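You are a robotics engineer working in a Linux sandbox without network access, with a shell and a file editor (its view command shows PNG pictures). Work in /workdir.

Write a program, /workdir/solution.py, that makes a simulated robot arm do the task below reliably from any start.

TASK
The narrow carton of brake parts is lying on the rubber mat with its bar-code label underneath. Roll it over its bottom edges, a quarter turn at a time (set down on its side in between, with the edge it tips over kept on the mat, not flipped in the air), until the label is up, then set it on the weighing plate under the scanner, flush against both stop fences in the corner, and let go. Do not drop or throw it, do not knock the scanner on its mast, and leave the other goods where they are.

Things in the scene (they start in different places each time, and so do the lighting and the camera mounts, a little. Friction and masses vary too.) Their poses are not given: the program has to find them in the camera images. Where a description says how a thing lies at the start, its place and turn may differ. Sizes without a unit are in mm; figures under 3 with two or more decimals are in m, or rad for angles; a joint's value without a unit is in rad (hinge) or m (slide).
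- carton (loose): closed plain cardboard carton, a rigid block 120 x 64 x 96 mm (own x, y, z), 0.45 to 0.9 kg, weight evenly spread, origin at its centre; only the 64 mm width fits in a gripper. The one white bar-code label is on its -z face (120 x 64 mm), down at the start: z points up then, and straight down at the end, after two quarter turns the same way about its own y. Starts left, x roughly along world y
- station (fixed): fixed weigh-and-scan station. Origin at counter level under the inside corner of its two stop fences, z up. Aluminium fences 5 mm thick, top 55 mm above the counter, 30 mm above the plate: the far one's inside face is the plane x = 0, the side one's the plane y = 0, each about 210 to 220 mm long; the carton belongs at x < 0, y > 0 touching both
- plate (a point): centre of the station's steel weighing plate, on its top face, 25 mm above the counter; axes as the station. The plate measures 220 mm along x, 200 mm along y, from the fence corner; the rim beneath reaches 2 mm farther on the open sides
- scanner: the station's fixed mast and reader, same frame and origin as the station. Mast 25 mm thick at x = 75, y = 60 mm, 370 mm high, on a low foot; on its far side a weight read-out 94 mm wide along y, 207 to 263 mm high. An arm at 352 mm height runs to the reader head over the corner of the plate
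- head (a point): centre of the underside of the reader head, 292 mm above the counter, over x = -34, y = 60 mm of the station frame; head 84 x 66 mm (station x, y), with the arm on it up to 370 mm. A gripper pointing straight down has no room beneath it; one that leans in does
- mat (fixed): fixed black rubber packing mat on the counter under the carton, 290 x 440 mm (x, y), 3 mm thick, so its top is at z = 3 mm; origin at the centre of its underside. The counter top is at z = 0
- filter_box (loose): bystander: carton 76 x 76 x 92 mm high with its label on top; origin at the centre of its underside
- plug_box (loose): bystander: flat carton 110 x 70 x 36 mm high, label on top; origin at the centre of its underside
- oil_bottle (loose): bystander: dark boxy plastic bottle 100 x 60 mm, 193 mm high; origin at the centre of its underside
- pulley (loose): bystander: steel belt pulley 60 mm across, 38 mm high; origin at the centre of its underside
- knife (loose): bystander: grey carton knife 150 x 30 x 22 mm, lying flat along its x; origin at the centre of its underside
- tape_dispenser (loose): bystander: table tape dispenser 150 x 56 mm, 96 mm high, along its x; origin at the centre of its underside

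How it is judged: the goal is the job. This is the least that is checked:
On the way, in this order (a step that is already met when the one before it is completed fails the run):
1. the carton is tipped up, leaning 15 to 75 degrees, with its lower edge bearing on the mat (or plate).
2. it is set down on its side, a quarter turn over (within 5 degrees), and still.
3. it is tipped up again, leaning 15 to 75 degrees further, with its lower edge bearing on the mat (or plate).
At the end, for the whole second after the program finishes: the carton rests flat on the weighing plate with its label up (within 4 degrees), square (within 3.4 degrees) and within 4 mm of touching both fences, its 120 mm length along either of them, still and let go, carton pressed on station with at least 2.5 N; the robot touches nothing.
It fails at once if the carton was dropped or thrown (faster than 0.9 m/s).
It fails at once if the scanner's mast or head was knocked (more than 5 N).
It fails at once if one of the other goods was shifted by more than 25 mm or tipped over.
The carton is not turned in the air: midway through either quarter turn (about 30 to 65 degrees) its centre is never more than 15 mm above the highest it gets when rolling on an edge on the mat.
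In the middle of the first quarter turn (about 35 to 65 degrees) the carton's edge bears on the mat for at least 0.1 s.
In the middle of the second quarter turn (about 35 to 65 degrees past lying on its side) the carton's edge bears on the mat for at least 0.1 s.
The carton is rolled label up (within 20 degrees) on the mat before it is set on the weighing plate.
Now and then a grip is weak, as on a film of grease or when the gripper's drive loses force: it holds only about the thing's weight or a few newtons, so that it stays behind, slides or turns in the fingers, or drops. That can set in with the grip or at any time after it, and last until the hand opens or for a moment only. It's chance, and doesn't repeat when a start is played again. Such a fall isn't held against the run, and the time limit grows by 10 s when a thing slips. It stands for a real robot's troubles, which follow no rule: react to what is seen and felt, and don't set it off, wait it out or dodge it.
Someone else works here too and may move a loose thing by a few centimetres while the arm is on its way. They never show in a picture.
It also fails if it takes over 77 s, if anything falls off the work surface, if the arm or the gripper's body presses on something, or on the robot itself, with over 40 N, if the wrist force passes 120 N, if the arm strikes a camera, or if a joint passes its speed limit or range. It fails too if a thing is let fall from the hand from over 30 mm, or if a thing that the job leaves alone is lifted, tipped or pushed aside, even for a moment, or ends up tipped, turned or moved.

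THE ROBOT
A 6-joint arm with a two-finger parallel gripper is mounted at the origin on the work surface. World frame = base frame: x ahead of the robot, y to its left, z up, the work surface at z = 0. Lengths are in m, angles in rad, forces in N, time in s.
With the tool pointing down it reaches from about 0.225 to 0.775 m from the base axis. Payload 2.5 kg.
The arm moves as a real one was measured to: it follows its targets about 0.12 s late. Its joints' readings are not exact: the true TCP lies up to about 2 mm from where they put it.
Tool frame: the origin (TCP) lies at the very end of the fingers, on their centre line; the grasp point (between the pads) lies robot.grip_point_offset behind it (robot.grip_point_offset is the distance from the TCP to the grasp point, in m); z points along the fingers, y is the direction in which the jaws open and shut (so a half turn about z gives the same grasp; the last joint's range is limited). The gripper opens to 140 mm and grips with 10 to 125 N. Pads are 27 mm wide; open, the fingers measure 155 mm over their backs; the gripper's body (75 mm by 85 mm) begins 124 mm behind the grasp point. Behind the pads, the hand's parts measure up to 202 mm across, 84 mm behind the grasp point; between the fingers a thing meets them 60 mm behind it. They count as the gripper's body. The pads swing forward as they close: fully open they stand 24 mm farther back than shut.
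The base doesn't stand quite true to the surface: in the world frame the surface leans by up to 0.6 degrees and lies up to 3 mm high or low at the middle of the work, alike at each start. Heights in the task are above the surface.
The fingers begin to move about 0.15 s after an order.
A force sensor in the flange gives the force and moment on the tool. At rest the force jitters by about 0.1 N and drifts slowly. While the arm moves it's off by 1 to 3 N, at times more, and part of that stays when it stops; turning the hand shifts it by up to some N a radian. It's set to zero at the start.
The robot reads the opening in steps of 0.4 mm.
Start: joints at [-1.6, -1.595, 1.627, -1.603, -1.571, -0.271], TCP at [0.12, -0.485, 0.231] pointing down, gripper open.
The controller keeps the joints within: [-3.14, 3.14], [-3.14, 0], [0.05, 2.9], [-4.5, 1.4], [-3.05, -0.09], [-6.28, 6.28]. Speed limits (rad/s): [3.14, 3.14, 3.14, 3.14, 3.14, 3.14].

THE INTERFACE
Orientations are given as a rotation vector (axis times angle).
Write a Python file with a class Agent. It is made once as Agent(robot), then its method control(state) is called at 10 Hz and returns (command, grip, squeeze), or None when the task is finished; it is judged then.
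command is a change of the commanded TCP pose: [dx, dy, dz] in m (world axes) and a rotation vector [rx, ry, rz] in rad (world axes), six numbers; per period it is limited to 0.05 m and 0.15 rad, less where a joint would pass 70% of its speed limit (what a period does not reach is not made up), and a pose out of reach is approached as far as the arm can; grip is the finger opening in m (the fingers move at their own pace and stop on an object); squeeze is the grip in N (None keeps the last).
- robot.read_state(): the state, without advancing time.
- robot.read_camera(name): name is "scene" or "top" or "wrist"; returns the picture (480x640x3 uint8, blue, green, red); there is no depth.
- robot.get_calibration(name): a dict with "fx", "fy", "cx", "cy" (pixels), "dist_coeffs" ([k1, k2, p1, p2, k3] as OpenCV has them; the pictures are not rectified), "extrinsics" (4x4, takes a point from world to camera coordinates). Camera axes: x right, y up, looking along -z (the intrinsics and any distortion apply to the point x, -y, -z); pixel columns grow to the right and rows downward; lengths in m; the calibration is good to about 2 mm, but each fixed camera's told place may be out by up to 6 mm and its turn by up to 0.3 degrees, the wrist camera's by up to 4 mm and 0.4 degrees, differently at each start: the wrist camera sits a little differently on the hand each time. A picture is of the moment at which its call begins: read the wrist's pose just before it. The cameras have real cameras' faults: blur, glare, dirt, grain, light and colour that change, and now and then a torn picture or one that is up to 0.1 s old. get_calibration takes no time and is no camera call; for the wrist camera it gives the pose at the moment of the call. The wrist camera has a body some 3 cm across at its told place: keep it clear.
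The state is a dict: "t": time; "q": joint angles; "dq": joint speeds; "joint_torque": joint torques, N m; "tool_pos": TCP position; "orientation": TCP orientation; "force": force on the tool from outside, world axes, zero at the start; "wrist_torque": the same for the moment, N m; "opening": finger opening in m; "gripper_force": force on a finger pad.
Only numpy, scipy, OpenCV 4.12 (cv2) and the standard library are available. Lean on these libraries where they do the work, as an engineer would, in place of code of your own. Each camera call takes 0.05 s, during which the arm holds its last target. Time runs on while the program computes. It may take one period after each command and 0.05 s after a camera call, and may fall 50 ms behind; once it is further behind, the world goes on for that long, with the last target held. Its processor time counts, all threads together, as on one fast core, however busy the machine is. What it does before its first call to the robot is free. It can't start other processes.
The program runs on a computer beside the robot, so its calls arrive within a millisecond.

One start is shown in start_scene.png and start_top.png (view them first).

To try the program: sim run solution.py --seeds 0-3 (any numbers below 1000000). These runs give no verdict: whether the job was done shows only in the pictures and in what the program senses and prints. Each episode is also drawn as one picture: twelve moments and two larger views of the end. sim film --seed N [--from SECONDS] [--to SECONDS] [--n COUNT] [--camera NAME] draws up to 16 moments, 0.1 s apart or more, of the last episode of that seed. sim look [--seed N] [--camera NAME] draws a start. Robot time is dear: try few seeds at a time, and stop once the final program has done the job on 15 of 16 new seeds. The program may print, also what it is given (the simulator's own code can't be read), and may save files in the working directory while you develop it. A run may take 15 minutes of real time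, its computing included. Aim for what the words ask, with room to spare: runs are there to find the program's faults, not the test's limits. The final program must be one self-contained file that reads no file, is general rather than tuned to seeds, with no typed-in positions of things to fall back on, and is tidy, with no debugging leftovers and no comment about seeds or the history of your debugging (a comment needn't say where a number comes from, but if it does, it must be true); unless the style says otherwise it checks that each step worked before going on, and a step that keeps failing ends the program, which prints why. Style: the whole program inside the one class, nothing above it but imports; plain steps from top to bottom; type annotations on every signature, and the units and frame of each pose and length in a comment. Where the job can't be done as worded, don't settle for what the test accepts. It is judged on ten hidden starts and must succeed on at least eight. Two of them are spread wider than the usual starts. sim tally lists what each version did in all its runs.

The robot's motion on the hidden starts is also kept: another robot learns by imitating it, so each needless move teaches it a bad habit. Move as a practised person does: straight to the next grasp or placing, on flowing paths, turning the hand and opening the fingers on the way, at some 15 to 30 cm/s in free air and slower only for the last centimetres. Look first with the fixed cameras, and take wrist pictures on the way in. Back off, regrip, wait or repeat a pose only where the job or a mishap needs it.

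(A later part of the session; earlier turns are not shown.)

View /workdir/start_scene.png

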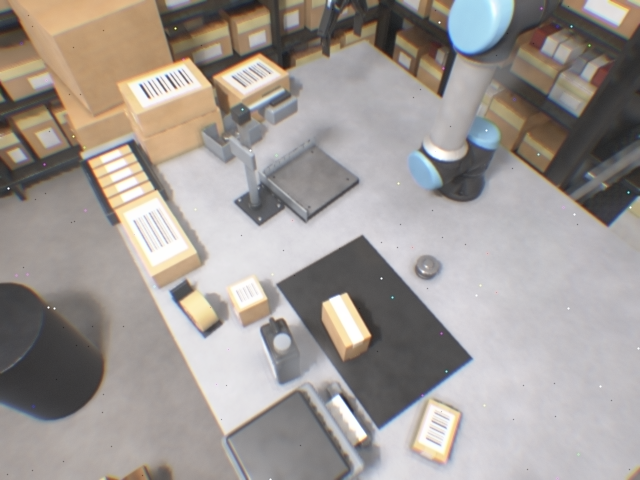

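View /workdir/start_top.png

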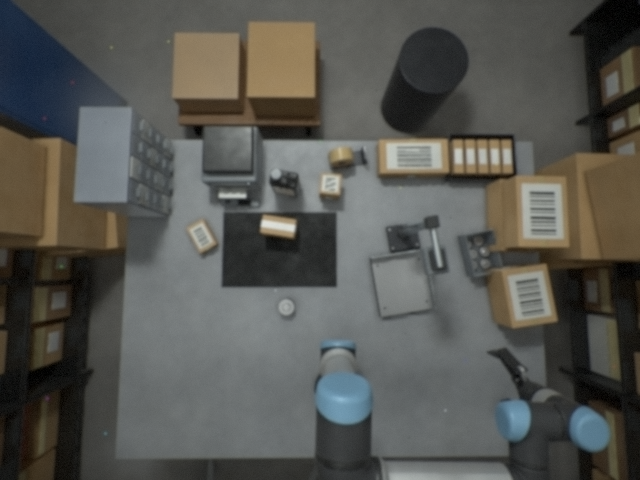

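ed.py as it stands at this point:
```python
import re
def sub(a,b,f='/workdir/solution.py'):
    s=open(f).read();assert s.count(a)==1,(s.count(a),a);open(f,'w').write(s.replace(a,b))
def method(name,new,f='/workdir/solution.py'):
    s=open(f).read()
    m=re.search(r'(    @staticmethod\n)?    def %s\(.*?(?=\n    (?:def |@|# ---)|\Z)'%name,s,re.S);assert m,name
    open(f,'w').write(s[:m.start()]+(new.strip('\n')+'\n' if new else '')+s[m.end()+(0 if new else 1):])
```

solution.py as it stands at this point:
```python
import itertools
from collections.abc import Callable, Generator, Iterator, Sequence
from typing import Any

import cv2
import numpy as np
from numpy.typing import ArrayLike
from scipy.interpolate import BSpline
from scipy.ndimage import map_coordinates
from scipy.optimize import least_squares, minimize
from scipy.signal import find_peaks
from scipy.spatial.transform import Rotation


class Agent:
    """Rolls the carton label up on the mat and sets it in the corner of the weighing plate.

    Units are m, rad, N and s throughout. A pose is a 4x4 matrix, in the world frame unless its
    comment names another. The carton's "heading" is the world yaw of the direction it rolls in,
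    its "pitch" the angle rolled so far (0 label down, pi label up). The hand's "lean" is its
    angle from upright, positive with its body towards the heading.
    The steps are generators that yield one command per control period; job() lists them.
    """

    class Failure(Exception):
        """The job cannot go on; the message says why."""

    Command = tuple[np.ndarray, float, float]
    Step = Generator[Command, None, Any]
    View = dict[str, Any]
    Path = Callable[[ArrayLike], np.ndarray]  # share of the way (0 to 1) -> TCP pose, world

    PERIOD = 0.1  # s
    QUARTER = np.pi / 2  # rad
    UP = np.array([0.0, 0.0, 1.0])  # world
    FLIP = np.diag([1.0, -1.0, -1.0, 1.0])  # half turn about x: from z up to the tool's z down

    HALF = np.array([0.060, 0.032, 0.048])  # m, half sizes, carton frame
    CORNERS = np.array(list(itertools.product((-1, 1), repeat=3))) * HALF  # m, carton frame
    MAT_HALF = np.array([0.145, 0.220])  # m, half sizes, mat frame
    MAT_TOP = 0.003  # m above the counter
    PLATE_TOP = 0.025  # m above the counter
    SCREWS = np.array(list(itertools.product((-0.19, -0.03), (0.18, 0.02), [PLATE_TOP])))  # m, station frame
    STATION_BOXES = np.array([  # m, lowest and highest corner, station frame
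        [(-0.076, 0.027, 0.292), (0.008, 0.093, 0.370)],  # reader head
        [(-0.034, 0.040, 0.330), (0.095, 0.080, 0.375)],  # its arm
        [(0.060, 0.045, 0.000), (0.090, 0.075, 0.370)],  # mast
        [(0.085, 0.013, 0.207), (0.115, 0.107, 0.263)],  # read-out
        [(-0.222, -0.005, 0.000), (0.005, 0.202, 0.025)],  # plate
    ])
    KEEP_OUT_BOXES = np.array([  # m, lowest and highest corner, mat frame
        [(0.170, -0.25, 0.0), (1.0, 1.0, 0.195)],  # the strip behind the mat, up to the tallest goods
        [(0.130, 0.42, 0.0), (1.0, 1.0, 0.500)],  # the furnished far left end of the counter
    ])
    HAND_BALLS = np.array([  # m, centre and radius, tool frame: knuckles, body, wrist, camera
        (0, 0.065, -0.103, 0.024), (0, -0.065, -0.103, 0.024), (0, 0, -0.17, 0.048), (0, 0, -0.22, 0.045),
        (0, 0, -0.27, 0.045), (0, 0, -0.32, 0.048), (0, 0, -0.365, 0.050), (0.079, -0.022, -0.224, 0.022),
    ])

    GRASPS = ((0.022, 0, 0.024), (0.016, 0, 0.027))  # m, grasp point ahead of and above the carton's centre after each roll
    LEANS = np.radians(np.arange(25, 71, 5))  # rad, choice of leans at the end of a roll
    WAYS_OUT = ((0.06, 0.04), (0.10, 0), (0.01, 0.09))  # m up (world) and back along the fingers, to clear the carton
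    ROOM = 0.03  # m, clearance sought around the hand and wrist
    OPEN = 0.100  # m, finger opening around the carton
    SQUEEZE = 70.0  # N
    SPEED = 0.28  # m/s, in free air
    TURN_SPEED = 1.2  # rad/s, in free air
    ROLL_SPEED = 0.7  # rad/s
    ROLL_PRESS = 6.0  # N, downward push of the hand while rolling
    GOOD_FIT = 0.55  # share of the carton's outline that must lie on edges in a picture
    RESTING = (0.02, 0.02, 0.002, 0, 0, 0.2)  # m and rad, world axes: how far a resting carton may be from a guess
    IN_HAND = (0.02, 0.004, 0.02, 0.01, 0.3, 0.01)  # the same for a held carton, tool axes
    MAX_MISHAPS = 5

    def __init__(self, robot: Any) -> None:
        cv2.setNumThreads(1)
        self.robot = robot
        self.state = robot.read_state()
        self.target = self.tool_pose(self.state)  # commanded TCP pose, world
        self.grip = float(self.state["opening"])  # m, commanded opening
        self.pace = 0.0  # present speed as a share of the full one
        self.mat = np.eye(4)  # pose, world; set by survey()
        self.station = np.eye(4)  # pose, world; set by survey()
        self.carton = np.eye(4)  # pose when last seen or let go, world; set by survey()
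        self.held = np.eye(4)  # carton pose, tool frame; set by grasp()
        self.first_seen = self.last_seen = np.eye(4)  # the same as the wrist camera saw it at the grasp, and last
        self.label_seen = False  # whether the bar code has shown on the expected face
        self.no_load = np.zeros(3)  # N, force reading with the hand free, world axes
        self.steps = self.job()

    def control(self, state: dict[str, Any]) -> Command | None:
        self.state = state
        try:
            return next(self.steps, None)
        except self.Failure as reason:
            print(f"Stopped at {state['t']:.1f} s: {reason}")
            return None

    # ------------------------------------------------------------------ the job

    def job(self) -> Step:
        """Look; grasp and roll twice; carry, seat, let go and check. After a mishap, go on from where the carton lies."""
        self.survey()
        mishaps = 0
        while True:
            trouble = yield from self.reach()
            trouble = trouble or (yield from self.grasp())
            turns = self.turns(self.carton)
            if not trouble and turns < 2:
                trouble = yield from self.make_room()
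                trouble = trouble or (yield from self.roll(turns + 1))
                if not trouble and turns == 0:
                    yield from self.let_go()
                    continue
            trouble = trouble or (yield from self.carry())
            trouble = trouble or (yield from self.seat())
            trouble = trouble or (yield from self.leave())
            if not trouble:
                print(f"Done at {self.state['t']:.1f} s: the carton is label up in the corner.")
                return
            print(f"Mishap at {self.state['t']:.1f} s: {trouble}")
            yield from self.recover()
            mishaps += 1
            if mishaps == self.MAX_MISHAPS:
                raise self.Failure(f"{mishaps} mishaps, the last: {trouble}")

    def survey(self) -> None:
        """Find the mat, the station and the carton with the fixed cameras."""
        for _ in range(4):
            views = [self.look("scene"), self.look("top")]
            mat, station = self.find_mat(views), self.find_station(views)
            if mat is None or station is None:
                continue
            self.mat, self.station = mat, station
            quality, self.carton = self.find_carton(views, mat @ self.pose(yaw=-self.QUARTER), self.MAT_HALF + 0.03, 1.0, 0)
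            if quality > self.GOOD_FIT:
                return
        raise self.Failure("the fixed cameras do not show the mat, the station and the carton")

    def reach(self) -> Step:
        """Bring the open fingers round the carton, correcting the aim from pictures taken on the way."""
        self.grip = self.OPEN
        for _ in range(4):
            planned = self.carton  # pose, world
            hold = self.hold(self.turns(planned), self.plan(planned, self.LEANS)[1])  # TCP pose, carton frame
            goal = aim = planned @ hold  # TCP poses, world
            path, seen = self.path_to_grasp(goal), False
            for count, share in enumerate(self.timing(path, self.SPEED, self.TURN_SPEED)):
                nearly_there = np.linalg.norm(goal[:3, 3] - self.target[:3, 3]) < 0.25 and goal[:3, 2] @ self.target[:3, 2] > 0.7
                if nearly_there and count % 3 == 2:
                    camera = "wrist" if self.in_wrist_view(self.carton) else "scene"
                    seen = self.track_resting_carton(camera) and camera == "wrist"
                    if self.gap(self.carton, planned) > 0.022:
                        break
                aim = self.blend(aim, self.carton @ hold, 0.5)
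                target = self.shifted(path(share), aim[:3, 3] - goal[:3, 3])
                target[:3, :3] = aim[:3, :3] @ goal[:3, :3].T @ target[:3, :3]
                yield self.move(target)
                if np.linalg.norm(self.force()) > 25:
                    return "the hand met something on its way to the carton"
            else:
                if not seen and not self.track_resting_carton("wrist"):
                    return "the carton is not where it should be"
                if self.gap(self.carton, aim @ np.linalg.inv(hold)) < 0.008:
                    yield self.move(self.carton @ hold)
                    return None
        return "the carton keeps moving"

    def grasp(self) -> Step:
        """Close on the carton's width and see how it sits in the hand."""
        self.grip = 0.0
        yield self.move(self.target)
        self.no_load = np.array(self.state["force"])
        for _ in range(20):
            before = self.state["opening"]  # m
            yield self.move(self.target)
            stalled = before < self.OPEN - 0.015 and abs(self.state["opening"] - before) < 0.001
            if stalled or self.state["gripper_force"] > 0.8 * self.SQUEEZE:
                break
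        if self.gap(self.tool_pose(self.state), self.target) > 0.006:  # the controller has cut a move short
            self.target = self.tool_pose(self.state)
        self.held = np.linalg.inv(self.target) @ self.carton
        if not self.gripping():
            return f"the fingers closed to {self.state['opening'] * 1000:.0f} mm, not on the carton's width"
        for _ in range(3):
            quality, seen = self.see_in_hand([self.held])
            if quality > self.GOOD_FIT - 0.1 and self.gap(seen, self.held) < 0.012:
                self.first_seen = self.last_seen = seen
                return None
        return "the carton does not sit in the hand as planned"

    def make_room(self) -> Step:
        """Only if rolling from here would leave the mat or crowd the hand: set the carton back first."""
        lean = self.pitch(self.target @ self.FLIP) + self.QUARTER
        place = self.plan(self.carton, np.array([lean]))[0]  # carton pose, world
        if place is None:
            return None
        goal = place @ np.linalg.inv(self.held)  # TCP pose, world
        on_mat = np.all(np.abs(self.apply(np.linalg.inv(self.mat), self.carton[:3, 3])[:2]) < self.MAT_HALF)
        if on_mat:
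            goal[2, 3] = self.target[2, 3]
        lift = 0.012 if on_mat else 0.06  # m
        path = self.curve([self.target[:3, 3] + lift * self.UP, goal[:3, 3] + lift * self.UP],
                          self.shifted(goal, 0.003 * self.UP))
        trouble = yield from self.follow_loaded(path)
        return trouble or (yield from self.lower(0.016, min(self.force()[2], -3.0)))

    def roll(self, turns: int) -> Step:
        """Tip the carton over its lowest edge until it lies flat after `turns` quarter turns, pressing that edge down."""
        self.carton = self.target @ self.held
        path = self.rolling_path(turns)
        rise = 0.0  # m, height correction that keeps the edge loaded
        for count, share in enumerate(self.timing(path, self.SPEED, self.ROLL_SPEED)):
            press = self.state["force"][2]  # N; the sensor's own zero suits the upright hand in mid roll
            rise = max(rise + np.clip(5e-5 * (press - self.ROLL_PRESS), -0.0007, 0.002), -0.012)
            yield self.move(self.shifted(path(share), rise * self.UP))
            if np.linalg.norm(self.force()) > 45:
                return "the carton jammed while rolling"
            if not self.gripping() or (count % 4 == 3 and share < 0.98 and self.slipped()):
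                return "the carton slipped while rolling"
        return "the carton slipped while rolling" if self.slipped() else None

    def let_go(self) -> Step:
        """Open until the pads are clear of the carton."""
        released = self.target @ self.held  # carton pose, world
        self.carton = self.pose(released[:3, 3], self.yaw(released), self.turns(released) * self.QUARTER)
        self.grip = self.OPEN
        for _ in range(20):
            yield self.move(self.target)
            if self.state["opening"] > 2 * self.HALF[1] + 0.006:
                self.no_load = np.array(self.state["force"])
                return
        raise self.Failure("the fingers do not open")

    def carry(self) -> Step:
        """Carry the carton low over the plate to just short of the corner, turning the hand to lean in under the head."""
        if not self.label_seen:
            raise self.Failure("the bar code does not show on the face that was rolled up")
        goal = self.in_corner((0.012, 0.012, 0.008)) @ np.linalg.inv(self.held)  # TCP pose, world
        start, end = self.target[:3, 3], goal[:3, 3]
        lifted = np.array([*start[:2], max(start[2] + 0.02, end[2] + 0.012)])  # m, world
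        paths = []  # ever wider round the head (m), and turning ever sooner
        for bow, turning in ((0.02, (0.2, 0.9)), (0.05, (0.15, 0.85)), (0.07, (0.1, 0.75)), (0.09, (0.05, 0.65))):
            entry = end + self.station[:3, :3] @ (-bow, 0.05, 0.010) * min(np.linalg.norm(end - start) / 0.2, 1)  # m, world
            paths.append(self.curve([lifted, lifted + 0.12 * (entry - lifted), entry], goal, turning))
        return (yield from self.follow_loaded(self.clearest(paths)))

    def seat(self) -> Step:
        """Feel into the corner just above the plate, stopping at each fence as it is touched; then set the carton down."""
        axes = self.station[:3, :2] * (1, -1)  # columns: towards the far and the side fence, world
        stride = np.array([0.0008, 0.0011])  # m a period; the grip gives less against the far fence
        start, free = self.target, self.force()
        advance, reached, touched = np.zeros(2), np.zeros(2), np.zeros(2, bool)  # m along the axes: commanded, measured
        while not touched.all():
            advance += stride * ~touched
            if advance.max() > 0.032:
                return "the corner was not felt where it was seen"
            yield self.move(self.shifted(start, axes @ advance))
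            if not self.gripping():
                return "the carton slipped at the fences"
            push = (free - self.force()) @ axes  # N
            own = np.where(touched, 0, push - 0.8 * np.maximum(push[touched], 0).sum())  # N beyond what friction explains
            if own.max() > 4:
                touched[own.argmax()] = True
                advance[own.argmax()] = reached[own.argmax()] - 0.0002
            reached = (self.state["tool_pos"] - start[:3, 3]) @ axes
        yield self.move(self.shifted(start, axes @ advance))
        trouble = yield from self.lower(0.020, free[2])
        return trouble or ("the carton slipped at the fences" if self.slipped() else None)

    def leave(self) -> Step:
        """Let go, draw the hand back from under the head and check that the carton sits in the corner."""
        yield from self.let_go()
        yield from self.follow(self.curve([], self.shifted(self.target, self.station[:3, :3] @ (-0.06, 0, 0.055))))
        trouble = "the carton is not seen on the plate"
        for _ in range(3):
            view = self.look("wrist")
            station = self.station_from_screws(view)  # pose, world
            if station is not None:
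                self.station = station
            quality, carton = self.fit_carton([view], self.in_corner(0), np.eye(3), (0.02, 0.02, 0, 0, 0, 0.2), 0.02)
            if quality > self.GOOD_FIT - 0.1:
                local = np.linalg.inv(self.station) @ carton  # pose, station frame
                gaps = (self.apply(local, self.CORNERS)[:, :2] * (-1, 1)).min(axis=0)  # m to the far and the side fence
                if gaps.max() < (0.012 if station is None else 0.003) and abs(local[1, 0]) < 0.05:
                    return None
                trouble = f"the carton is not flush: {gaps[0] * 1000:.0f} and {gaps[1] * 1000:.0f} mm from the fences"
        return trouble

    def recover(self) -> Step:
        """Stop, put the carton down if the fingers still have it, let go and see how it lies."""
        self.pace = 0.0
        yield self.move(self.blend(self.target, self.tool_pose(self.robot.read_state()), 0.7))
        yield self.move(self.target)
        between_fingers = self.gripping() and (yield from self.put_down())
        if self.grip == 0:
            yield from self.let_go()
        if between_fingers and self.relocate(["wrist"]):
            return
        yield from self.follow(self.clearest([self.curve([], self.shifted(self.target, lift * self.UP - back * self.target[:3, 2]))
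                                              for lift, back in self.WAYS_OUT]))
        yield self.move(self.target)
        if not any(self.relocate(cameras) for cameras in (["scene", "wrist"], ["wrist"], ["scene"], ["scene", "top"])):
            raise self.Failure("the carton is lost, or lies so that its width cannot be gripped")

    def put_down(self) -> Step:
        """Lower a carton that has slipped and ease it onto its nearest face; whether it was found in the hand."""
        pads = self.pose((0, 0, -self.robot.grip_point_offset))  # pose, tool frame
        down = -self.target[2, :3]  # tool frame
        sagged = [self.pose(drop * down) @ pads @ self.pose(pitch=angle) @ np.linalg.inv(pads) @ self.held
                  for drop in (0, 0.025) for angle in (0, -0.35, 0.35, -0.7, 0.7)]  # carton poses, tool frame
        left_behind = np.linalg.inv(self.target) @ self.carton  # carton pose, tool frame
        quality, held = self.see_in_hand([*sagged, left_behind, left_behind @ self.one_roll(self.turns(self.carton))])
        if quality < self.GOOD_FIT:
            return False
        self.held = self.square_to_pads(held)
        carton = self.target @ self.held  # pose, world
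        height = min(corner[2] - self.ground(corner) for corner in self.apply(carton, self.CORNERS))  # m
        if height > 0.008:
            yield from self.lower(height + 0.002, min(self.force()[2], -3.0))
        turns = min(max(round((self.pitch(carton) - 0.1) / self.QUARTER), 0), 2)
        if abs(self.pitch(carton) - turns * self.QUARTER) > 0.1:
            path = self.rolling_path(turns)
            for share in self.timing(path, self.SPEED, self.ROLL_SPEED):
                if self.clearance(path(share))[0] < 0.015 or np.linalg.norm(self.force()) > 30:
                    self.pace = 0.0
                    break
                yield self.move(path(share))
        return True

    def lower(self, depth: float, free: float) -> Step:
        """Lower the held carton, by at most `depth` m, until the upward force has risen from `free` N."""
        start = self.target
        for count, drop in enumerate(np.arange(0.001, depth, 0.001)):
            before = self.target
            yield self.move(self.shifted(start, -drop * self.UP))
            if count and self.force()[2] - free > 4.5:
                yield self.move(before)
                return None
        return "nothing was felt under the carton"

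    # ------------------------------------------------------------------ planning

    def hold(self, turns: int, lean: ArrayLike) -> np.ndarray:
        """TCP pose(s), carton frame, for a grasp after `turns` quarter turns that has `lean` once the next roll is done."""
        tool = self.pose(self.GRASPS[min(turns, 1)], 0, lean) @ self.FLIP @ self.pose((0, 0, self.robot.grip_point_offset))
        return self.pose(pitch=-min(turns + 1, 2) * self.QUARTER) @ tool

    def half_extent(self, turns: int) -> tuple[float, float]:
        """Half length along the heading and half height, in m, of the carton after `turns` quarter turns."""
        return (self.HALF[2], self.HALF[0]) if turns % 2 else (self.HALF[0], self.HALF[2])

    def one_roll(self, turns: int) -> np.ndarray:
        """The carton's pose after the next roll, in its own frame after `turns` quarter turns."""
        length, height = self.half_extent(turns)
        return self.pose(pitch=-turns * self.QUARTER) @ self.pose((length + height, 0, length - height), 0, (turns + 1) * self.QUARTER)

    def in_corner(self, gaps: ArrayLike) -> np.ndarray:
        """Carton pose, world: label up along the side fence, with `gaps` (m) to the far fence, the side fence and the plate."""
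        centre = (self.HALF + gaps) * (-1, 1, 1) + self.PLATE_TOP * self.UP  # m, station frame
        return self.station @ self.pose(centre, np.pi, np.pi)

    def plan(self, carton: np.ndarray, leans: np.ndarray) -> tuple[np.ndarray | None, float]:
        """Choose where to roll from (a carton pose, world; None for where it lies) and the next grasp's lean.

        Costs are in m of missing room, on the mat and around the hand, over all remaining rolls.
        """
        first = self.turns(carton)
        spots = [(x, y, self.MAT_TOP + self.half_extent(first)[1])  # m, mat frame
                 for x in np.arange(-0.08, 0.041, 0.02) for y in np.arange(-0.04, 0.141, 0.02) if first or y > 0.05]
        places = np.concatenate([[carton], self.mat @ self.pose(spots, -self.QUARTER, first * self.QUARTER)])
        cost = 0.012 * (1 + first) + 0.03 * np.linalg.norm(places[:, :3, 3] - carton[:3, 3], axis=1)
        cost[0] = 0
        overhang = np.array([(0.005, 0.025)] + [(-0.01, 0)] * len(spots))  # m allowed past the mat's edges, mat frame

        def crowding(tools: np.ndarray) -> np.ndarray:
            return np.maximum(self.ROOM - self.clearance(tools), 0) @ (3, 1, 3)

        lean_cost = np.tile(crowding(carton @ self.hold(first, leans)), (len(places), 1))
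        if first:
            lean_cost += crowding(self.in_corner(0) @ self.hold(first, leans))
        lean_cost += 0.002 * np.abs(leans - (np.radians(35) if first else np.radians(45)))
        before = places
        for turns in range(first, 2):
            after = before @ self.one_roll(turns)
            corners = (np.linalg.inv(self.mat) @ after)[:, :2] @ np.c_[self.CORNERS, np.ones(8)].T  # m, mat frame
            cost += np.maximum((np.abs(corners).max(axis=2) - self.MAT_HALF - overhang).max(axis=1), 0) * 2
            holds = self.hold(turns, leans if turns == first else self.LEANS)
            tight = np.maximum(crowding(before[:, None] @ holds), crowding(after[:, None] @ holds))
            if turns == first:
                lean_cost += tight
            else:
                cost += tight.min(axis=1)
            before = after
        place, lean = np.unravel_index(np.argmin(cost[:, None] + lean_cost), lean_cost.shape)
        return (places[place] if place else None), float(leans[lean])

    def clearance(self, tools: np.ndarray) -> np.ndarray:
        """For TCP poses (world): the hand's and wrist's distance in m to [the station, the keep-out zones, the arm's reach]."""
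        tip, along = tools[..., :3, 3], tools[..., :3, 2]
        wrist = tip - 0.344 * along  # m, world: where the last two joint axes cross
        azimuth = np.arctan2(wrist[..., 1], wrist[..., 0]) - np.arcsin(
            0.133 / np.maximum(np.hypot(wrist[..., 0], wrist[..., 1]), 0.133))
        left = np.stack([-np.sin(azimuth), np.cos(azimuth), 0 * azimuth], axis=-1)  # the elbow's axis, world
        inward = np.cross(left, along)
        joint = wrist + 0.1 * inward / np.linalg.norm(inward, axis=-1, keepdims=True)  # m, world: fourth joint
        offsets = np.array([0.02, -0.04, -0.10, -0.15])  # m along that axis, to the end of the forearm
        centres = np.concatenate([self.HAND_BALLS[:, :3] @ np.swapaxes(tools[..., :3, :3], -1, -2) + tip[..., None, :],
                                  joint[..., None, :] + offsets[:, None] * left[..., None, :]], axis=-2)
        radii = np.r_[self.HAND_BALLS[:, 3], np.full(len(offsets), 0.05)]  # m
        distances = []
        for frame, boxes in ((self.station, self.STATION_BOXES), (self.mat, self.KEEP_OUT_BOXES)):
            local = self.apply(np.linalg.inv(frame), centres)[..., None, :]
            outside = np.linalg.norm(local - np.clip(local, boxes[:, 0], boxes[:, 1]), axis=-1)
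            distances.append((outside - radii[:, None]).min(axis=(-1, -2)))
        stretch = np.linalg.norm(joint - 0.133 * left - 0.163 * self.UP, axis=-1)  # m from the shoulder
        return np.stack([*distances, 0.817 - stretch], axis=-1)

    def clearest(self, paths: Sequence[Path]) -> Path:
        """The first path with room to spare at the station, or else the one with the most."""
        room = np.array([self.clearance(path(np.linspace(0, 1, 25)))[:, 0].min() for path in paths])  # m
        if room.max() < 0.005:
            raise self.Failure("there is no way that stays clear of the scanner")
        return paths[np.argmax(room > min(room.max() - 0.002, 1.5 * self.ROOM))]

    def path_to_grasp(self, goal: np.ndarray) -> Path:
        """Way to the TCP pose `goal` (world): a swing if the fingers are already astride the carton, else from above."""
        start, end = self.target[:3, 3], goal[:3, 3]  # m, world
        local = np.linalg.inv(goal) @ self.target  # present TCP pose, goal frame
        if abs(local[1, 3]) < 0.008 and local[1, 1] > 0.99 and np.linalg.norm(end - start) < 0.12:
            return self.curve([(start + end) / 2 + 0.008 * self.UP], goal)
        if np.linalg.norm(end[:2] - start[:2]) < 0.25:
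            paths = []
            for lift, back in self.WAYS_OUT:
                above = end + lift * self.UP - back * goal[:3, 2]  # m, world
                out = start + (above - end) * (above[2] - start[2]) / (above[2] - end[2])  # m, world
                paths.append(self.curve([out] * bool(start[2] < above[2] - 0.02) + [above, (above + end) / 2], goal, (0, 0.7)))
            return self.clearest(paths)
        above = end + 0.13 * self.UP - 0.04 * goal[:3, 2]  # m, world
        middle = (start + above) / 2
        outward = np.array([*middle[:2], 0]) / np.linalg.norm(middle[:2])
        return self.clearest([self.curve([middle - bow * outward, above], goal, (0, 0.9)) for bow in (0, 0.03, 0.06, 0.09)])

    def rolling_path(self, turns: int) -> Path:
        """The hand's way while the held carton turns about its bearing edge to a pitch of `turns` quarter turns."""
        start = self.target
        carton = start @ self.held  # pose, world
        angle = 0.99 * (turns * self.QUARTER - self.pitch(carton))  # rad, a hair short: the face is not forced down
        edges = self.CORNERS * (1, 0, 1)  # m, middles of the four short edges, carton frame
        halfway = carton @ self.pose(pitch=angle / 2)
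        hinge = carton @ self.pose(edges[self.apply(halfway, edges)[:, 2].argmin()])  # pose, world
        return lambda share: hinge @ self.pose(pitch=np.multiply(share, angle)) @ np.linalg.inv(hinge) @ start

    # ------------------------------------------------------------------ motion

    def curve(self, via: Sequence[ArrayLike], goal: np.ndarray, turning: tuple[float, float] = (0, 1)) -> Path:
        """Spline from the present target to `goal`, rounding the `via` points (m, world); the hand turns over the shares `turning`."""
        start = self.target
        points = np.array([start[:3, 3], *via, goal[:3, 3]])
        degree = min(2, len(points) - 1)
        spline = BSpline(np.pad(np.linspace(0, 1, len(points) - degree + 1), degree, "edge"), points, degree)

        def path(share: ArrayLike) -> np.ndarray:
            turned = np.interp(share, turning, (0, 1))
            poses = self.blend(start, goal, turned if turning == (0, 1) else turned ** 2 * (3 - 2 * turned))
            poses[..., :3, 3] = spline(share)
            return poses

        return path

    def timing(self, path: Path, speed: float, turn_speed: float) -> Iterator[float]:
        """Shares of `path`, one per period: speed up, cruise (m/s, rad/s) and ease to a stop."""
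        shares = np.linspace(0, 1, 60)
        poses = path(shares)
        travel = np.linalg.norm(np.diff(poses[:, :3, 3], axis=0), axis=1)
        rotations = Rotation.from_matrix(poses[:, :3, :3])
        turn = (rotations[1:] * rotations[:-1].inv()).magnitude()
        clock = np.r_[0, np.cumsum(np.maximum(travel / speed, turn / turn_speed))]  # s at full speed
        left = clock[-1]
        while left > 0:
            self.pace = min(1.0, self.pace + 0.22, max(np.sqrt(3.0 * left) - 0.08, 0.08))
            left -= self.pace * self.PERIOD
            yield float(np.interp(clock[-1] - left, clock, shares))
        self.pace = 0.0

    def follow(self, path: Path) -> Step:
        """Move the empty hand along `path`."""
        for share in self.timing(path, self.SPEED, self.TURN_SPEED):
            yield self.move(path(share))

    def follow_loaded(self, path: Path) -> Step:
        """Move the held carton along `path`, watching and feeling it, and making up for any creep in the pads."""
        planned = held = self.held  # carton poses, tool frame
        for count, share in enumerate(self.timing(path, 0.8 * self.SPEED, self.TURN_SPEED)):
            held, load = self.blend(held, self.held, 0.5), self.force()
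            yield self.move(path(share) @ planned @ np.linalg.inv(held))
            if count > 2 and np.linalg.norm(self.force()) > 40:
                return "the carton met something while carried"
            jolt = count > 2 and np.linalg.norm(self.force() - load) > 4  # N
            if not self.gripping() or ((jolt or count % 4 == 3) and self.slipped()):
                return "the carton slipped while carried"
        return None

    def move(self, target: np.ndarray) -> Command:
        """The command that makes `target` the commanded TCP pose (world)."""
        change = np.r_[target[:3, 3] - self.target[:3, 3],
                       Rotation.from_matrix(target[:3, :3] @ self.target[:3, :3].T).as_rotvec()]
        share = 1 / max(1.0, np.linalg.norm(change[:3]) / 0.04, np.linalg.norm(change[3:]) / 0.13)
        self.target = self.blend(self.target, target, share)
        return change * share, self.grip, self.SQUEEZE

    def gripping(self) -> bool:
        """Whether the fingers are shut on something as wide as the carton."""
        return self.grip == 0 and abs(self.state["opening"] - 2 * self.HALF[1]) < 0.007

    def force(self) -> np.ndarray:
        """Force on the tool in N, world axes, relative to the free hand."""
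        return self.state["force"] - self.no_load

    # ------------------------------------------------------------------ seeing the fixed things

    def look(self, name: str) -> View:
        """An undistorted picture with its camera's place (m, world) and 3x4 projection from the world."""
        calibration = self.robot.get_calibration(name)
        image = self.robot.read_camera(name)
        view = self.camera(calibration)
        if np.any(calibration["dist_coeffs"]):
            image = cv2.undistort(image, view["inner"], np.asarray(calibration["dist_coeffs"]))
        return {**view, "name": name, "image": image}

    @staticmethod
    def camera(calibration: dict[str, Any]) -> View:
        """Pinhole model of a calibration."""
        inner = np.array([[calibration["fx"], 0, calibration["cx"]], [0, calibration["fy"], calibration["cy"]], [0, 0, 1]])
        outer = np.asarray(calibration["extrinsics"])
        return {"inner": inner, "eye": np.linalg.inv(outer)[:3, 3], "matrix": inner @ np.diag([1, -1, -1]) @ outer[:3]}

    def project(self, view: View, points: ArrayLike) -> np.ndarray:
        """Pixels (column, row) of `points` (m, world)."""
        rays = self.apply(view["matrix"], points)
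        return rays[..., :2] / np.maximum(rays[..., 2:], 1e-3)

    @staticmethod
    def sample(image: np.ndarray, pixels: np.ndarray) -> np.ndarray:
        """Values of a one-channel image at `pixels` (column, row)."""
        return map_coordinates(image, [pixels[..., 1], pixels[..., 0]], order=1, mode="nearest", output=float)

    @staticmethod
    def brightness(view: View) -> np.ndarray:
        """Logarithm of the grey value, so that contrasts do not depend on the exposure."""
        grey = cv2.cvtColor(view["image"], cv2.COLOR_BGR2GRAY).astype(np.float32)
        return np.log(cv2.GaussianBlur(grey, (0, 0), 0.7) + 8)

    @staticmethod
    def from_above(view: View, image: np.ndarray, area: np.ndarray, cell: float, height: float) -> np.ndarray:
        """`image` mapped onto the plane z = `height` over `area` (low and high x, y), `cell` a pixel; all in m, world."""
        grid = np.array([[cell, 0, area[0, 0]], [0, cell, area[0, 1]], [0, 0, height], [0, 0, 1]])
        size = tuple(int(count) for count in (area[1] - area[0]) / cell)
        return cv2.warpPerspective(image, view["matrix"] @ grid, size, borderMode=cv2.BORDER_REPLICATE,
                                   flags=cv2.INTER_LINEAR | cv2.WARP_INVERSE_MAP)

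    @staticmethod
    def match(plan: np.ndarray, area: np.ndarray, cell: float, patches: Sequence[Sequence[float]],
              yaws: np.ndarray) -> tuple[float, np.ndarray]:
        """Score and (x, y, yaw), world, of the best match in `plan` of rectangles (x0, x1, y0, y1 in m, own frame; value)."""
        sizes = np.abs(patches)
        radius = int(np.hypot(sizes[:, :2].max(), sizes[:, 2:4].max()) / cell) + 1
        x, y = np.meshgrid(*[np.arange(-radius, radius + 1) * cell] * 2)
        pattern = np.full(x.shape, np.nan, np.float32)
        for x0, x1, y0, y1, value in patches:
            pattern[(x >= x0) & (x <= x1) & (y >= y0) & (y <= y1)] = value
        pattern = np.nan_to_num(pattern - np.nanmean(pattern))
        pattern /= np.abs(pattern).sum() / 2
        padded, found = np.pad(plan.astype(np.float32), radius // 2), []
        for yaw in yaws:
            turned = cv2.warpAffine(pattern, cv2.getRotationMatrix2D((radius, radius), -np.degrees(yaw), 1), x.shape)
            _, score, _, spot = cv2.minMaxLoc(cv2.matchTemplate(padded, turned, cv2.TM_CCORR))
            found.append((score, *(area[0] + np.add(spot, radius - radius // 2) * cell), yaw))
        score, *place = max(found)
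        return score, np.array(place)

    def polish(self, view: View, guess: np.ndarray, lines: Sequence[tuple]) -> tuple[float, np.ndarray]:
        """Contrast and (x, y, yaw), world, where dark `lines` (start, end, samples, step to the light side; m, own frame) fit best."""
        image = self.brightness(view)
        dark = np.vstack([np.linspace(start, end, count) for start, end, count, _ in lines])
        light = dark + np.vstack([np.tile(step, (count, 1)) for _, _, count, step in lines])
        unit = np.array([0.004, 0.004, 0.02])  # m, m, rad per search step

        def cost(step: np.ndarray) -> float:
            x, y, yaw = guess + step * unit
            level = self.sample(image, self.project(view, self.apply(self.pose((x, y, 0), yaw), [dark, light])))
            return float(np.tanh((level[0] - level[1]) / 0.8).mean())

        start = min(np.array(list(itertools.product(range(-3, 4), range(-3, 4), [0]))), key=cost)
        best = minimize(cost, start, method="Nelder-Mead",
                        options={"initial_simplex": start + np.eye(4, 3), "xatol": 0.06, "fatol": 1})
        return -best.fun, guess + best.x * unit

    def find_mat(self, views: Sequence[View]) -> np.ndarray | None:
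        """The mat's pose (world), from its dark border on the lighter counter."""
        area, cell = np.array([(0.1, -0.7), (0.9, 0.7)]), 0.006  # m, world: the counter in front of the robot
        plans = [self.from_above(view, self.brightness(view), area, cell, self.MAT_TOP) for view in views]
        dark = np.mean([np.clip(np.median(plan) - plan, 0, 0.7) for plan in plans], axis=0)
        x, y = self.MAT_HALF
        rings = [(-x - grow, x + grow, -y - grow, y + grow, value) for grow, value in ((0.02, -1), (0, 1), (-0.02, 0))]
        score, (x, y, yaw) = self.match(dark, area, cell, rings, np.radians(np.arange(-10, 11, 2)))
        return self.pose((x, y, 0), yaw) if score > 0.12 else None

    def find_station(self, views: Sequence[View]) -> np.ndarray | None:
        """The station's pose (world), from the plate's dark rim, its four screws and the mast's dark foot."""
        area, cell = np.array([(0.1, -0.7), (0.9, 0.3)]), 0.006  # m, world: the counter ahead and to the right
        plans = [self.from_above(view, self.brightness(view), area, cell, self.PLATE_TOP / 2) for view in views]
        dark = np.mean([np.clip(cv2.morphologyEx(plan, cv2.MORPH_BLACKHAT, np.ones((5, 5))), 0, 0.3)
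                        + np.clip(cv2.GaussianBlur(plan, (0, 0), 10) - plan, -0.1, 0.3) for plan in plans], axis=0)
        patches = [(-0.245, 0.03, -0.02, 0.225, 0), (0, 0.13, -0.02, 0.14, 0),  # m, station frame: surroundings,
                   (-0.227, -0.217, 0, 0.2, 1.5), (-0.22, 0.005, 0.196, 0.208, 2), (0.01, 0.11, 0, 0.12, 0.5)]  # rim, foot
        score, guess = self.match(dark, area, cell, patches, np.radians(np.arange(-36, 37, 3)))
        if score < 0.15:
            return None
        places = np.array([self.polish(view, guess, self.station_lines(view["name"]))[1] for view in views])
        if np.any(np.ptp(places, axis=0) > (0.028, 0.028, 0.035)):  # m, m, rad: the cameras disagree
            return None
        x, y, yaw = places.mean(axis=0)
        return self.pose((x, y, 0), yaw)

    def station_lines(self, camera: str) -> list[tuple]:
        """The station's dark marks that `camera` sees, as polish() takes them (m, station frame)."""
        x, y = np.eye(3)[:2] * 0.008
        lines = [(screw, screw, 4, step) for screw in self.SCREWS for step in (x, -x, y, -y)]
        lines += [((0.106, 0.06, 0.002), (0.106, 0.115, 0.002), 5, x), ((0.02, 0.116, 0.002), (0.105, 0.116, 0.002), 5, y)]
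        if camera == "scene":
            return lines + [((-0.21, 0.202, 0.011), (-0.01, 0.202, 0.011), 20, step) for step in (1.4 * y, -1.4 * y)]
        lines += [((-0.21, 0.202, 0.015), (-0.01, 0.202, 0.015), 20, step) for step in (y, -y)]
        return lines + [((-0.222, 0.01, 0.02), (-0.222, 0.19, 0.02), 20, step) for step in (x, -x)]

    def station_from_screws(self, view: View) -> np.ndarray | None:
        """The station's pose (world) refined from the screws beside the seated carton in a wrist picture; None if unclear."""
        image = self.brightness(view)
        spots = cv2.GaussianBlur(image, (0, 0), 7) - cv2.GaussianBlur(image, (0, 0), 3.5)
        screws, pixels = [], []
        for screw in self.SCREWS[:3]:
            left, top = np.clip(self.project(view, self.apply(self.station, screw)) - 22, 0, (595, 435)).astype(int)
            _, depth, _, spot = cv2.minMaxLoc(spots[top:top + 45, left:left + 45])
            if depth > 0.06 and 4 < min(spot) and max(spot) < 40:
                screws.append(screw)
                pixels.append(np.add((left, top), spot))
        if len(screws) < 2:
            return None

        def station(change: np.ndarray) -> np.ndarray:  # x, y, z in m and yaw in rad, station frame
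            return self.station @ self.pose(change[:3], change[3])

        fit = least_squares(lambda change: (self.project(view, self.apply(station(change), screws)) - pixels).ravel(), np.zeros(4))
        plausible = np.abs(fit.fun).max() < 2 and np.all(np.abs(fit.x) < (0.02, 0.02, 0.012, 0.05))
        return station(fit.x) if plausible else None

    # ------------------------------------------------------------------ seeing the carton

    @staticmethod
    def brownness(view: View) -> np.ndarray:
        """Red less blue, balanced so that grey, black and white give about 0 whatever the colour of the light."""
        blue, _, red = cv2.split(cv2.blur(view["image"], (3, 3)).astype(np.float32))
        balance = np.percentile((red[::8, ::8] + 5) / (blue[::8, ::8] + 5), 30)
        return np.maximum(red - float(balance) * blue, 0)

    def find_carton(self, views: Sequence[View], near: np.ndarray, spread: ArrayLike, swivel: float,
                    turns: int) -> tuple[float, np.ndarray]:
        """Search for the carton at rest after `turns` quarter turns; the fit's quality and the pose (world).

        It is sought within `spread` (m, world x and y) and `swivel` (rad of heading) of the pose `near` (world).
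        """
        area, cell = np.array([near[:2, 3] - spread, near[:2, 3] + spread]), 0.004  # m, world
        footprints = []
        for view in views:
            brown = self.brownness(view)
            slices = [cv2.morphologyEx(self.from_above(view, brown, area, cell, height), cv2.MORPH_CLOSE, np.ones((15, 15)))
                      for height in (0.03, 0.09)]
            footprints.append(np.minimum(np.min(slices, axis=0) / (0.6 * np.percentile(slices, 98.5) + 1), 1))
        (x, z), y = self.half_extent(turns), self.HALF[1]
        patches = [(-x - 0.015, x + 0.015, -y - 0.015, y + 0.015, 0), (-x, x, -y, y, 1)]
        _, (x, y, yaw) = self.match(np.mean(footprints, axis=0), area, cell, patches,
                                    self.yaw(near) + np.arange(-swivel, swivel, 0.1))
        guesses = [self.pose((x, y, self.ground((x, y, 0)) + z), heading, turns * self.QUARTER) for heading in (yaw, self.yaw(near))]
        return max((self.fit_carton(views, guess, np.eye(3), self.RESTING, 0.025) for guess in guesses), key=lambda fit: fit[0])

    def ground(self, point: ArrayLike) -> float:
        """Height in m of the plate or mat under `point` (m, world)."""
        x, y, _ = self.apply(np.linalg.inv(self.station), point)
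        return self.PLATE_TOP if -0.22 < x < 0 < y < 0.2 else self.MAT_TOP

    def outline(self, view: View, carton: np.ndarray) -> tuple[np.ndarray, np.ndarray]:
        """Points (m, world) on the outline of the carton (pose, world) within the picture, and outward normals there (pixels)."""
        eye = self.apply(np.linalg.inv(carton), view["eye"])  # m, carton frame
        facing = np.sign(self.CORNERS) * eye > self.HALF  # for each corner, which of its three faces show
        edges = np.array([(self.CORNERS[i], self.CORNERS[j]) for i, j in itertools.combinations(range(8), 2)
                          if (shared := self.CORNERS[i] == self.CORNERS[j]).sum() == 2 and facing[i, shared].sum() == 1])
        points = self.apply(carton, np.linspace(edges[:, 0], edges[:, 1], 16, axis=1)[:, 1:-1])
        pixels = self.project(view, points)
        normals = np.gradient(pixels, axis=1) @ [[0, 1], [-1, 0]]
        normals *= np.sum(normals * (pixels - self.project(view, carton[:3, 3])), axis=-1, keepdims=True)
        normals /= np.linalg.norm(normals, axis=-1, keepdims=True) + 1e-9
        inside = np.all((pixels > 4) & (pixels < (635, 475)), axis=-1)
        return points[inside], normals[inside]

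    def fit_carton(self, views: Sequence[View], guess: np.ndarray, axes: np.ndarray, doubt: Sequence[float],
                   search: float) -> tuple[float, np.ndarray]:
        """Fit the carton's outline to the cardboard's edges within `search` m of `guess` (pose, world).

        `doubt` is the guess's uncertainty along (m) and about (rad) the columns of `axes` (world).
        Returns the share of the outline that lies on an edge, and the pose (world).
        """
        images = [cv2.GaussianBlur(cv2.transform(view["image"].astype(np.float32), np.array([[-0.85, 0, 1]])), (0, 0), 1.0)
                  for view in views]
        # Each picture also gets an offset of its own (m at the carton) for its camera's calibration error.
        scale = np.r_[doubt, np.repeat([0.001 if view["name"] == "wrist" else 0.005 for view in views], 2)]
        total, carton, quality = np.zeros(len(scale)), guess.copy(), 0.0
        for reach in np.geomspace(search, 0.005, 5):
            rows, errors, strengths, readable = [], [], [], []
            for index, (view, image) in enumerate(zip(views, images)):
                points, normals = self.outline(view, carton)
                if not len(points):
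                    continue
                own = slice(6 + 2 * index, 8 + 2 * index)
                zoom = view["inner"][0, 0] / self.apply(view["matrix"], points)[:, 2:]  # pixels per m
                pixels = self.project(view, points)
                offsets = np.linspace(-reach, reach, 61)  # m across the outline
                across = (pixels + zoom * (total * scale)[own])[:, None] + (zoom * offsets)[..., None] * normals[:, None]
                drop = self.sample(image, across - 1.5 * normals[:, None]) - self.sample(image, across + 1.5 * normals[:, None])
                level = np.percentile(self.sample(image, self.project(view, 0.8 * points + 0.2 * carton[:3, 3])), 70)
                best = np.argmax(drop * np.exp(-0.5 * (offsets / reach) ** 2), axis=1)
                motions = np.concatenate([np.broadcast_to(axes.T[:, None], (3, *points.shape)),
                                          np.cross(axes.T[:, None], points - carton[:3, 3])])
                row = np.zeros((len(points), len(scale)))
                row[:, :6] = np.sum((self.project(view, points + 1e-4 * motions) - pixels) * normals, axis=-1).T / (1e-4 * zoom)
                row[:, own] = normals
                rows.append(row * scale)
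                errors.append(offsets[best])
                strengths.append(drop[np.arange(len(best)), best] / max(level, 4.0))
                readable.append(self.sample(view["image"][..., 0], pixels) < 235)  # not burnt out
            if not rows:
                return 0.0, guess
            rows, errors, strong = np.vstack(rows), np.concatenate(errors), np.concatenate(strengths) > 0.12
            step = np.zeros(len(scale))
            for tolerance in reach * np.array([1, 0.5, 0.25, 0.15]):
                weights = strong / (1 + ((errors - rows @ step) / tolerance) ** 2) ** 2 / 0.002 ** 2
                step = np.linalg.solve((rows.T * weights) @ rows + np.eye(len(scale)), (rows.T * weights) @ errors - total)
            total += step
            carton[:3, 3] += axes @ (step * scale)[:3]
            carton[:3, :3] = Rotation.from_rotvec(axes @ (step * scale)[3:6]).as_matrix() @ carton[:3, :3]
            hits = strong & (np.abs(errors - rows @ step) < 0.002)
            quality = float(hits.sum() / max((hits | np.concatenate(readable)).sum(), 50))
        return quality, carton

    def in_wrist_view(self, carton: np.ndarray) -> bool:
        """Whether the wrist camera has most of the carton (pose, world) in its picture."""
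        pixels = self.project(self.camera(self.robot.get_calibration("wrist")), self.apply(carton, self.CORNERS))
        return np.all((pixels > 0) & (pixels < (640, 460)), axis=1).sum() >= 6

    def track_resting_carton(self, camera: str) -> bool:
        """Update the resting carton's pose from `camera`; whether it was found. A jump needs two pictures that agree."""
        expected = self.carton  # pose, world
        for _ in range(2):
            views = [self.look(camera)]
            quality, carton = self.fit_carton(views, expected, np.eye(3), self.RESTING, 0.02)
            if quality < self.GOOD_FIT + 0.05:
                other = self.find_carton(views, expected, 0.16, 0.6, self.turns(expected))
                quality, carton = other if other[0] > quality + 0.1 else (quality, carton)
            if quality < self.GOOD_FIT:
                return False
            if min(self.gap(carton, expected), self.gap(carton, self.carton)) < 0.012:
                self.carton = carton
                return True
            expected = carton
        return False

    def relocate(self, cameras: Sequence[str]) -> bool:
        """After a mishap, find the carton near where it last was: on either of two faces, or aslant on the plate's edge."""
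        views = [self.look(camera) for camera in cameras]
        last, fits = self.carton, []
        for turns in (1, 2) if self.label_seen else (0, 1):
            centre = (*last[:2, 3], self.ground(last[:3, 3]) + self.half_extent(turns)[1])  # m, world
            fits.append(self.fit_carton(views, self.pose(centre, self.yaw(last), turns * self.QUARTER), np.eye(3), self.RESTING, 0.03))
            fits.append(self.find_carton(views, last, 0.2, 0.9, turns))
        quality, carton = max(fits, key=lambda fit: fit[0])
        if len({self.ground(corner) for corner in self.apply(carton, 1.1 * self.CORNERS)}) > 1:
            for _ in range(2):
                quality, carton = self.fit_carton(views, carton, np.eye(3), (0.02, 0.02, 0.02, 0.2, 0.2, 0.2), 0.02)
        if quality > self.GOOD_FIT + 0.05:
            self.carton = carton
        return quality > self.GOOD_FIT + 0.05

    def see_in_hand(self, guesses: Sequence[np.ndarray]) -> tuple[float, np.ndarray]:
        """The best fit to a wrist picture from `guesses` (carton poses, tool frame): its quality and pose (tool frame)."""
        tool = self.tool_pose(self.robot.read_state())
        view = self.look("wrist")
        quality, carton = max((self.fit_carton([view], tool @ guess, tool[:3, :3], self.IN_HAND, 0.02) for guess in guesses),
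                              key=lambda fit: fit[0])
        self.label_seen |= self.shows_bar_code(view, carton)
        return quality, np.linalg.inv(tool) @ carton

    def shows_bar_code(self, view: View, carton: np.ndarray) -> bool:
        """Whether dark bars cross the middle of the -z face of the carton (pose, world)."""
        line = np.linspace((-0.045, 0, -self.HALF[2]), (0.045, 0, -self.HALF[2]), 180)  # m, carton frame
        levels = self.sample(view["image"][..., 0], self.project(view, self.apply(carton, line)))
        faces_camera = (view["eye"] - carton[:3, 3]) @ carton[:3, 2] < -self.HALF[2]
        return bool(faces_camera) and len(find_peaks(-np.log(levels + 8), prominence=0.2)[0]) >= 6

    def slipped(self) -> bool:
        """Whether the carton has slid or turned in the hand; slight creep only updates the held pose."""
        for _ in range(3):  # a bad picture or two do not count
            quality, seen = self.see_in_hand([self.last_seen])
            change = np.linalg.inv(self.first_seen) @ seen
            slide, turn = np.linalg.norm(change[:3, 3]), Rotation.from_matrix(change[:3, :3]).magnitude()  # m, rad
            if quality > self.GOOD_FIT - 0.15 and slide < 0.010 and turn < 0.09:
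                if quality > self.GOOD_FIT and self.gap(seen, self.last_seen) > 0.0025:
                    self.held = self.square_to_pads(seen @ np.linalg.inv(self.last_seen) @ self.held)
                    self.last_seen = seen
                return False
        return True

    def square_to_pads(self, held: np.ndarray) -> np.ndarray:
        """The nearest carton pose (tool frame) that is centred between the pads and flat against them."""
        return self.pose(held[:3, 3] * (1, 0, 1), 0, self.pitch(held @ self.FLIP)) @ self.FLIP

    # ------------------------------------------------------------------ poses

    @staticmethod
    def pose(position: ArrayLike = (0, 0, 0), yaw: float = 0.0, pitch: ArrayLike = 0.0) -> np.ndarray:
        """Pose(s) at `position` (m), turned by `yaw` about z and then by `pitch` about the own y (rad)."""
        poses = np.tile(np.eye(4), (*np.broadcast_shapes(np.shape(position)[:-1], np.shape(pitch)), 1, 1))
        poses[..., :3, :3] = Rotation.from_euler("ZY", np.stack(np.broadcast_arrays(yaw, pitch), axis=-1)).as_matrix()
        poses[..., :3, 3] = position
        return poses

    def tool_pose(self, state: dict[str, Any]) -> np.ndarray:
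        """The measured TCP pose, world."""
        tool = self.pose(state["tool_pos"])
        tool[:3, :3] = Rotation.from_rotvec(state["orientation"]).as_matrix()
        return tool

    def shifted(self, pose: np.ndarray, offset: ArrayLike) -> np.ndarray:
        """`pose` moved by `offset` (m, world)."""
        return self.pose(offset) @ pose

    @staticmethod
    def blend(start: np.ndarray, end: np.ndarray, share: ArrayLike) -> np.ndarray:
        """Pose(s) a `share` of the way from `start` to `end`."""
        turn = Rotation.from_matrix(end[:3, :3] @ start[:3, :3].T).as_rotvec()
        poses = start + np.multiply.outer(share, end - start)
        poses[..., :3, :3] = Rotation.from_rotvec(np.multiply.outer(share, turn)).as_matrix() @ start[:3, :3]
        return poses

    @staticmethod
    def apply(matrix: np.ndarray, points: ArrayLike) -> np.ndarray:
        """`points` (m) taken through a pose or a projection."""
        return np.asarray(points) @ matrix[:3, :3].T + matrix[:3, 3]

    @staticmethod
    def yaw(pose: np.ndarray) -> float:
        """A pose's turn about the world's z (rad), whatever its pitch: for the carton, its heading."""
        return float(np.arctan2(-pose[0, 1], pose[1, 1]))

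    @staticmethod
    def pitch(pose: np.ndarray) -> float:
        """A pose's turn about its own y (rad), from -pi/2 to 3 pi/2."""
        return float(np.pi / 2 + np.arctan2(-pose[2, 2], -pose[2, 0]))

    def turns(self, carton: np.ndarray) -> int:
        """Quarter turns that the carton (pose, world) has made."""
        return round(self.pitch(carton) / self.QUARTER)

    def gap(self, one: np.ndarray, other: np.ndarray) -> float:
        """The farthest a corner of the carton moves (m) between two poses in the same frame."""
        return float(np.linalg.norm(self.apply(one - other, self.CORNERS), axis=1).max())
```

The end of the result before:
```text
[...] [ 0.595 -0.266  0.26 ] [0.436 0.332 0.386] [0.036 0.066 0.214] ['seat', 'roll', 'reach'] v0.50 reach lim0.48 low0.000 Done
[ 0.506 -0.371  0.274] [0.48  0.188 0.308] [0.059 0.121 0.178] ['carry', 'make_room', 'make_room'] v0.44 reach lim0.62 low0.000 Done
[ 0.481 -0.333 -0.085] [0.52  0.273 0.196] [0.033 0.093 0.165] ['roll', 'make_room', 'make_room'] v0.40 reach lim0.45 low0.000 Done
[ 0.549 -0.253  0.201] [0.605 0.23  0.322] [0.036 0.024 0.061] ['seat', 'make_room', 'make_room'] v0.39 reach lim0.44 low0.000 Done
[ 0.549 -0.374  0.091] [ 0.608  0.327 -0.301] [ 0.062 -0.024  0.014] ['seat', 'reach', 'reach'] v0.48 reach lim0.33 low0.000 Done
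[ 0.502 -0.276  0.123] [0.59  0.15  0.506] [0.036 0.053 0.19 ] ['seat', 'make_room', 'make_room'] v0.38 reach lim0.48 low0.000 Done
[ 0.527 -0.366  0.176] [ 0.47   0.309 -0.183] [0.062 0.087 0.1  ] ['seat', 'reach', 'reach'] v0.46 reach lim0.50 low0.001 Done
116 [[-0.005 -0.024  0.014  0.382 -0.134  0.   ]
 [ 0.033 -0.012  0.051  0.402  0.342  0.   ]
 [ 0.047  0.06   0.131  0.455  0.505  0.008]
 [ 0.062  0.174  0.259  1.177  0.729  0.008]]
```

```bash
cd /workdir; python3 - <<'E'
from ed import *
sub("""    LEANS = np.radians(np.arange(25, 71, 5))  # rad, choice of leans at the end of a roll""",
"""    LEANS = (np.radians(np.arange(25, 66, 5)), np.radians(np.arange(25, 46, 5)))  # rad, choice of leans after each roll""")
sub("self.plan(planned, self.LEANS)","self.plan(planned, self.LEANS[min(turns, 1)])")
sub("""            planned = self.carton  # pose, world
            hold = self.hold(self.turns(planned),""","""            planned, turns = self.carton, self.turns(self.carton)  # pose, world
            hold = self.hold(turns,""")
sub("""            holds = self.hold(turns, leans if turns == first else self.LEANS)
            tight = np.maximum(crowding(before[:, None] @ holds), crowding(after[:, None] @ holds))
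""","""            choice = leans if turns == first else self.LEANS[turns]
            stages = [(before, 1), (after, 1)] + [(after, 0.7)] * (turns == 0)  # grasp, end of the roll, swing back
            tight = np.max([crowding(poses[:, None] @ self.hold(turns, share * choice)) for poses, share in stages], axis=0)
""")
sub("0.002 * np.abs(leans","0.02 * np.abs(leans")
sub("    KEEP_OUT_BOXES =","""    FENCE_BOXES = np.array([[(0, 0, 0), (0.005, 0.210, 0.055)], [(-0.222, -0.005, 0), (0, 0, 0.055)]])  # m, likewise
    KEEP_OUT_BOXES =""")
method('carry','''
    def carry(self) -> Step:
        """Carry the carton low, round the far fence's end, to just short of the corner; the hand turns to lean in under the head."""
        if not self.label_seen:
            raise self.Failure("the bar code does not show on the face that was rolled up")
        goal = self.in_corner((0.012, 0.012, 0.008)) @ np.linalg.inv(self.held)  # TCP pose, world
        start, end = self.apply(np.linalg.inv(self.station), [self.target[:3, 3], goal[:3, 3]])  # m, station frame
        size = min(np.linalg.norm(end - start) / 0.15, 1)  # a short move needs less of a detour
        lifted = np.array([*start[:2], max(start[2], end[2]) + 0.012 * size])  # m, station frame
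        paths = []  # ever wider round the head and the fence (m), and turning ever sooner
        for bow, turning in ((0.02, (0.2, 0.9)), (0.05, (0.15, 0.85)), (0.07, (0.1, 0.75)), (0.09, (0.05, 0.65))):
            entry = end + np.multiply((-bow, 0.05, 0.010), size)  # m, station frame
            onward = lifted + 0.12 * (entry - lifted)  # m, station frame
            for via in [[onward]] + [[(entry[0] - wide, *onward[1:])] for wide in (0, 0.05) if start[0] > entry[0] - wide]:
                paths.append(self.curve(self.apply(self.station, [lifted, *via, entry]), goal, turning))
        room = [self.room_at_fences(path) for path in paths]  # m
        return (yield from self.follow_loaded(self.clearest(
            [path for path, gap in zip(paths, room) if gap > min(max(room) - 0.002, 0.02)])))
''')
sub('''    def clearest(''','''    def room_at_fences(self, path: Path) -> float:
        """The held carton's least distance in m to the fences along `path`, short of its last stretch."""
        cartons = np.linalg.inv(self.station) @ path(np.linspace(0.1, 0.85, 25)) @ self.held  # poses, station frame
        underside = np.array(list(itertools.product(np.linspace(-1, 1, 7), (-1, 0, 1), [1]))) * self.HALF  # m, carton frame
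        return float(self.distance_to_boxes(self.apply_each(cartons, underside), self.FENCE_BOXES).min())

    @staticmethod
    def distance_to_boxes(points: np.ndarray, boxes: np.ndarray) -> np.ndarray:
        """Each point's distance to the nearest of `boxes` (lowest and highest corner); all in m, in one frame."""
        points = points[..., None, :]
        return np.linalg.norm(points - np.clip(points, boxes[:, 0], boxes[:, 1]), axis=-1).min(axis=-1)

    def clearest(''')
sub("""        distances = []
        for frame, boxes in ((self.station, self.STATION_BOXES), (self.mat, self.KEEP_OUT_BOXES)):
            local = self.apply(np.linalg.inv(frame), centres)[..., None, :]
            outside = np.linalg.norm(local - np.clip(local, boxes[:, 0], boxes[:, 1]), axis=-1)
            distances.append((outside - radii[:, None]).min(axis=(-1, -2)))
""","""        distances = [(self.distance_to_boxes(self.apply(np.linalg.inv(frame), centres), boxes) - radii).min(axis=-1)
                     for frame, boxes in ((self.station, self.STATION_BOXES), (self.mat, self.KEEP_OUT_BOXES))]
""")
sub("self.HAND_BALLS[:, :3] @ np.swapaxes(tools[..., :3, :3], -1, -2) + tip[..., None, :]","self.apply_each(tools, self.HAND_BALLS[:, :3])")
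sub('''    @staticmethod
    def yaw(''','''    @staticmethod
    def apply_each(poses: np.ndarray, points: np.ndarray) -> np.ndarray:
        """All `points` (m) taken through each of `poses`."""
        return points @ np.swapaxes(poses[..., :3, :3], -1, -2) + poses[..., None, :3, 3]

    @staticmethod
    def yaw(''')
sub("""            corners = (np.linalg.inv(self.mat) @ after)[:, :2] @ np.c_[self.CORNERS, np.ones(8)].T  # m""","""            corners = self.apply_each(np.linalg.inv(self.mat) @ after, self.CORNERS)[..., :2]  # m""")
sub("np.abs(corners).max(axis=2)","np.abs(corners).max(axis=1)")
E
sed -i 's/A.LEANS)/A.LEANS[0])/' off.py; sed -i 's/range(120)/range(250)/' mc.py; python3 mc.py | tail -40
```

```text
[-0.001 -0.     0.244]
[ 0.55  -0.375 -0.094] [ 0.619  0.368 -0.583] [ 0.059 -0.025 -0.002] ['roll', 'reach', 'reach'] v1.19 reach lim-2.48 low0.008 Done
240 [[ 0.026 -0.025 -0.002  0.382 -2.478  0.008]
 [ 0.035 -0.017  0.051  0.382  0.386  0.008]
 [ 0.049  0.057  0.126  0.458  0.508  0.008]
 [ 0.075  0.174  0.259  1.189  0.703  0.008]]
```

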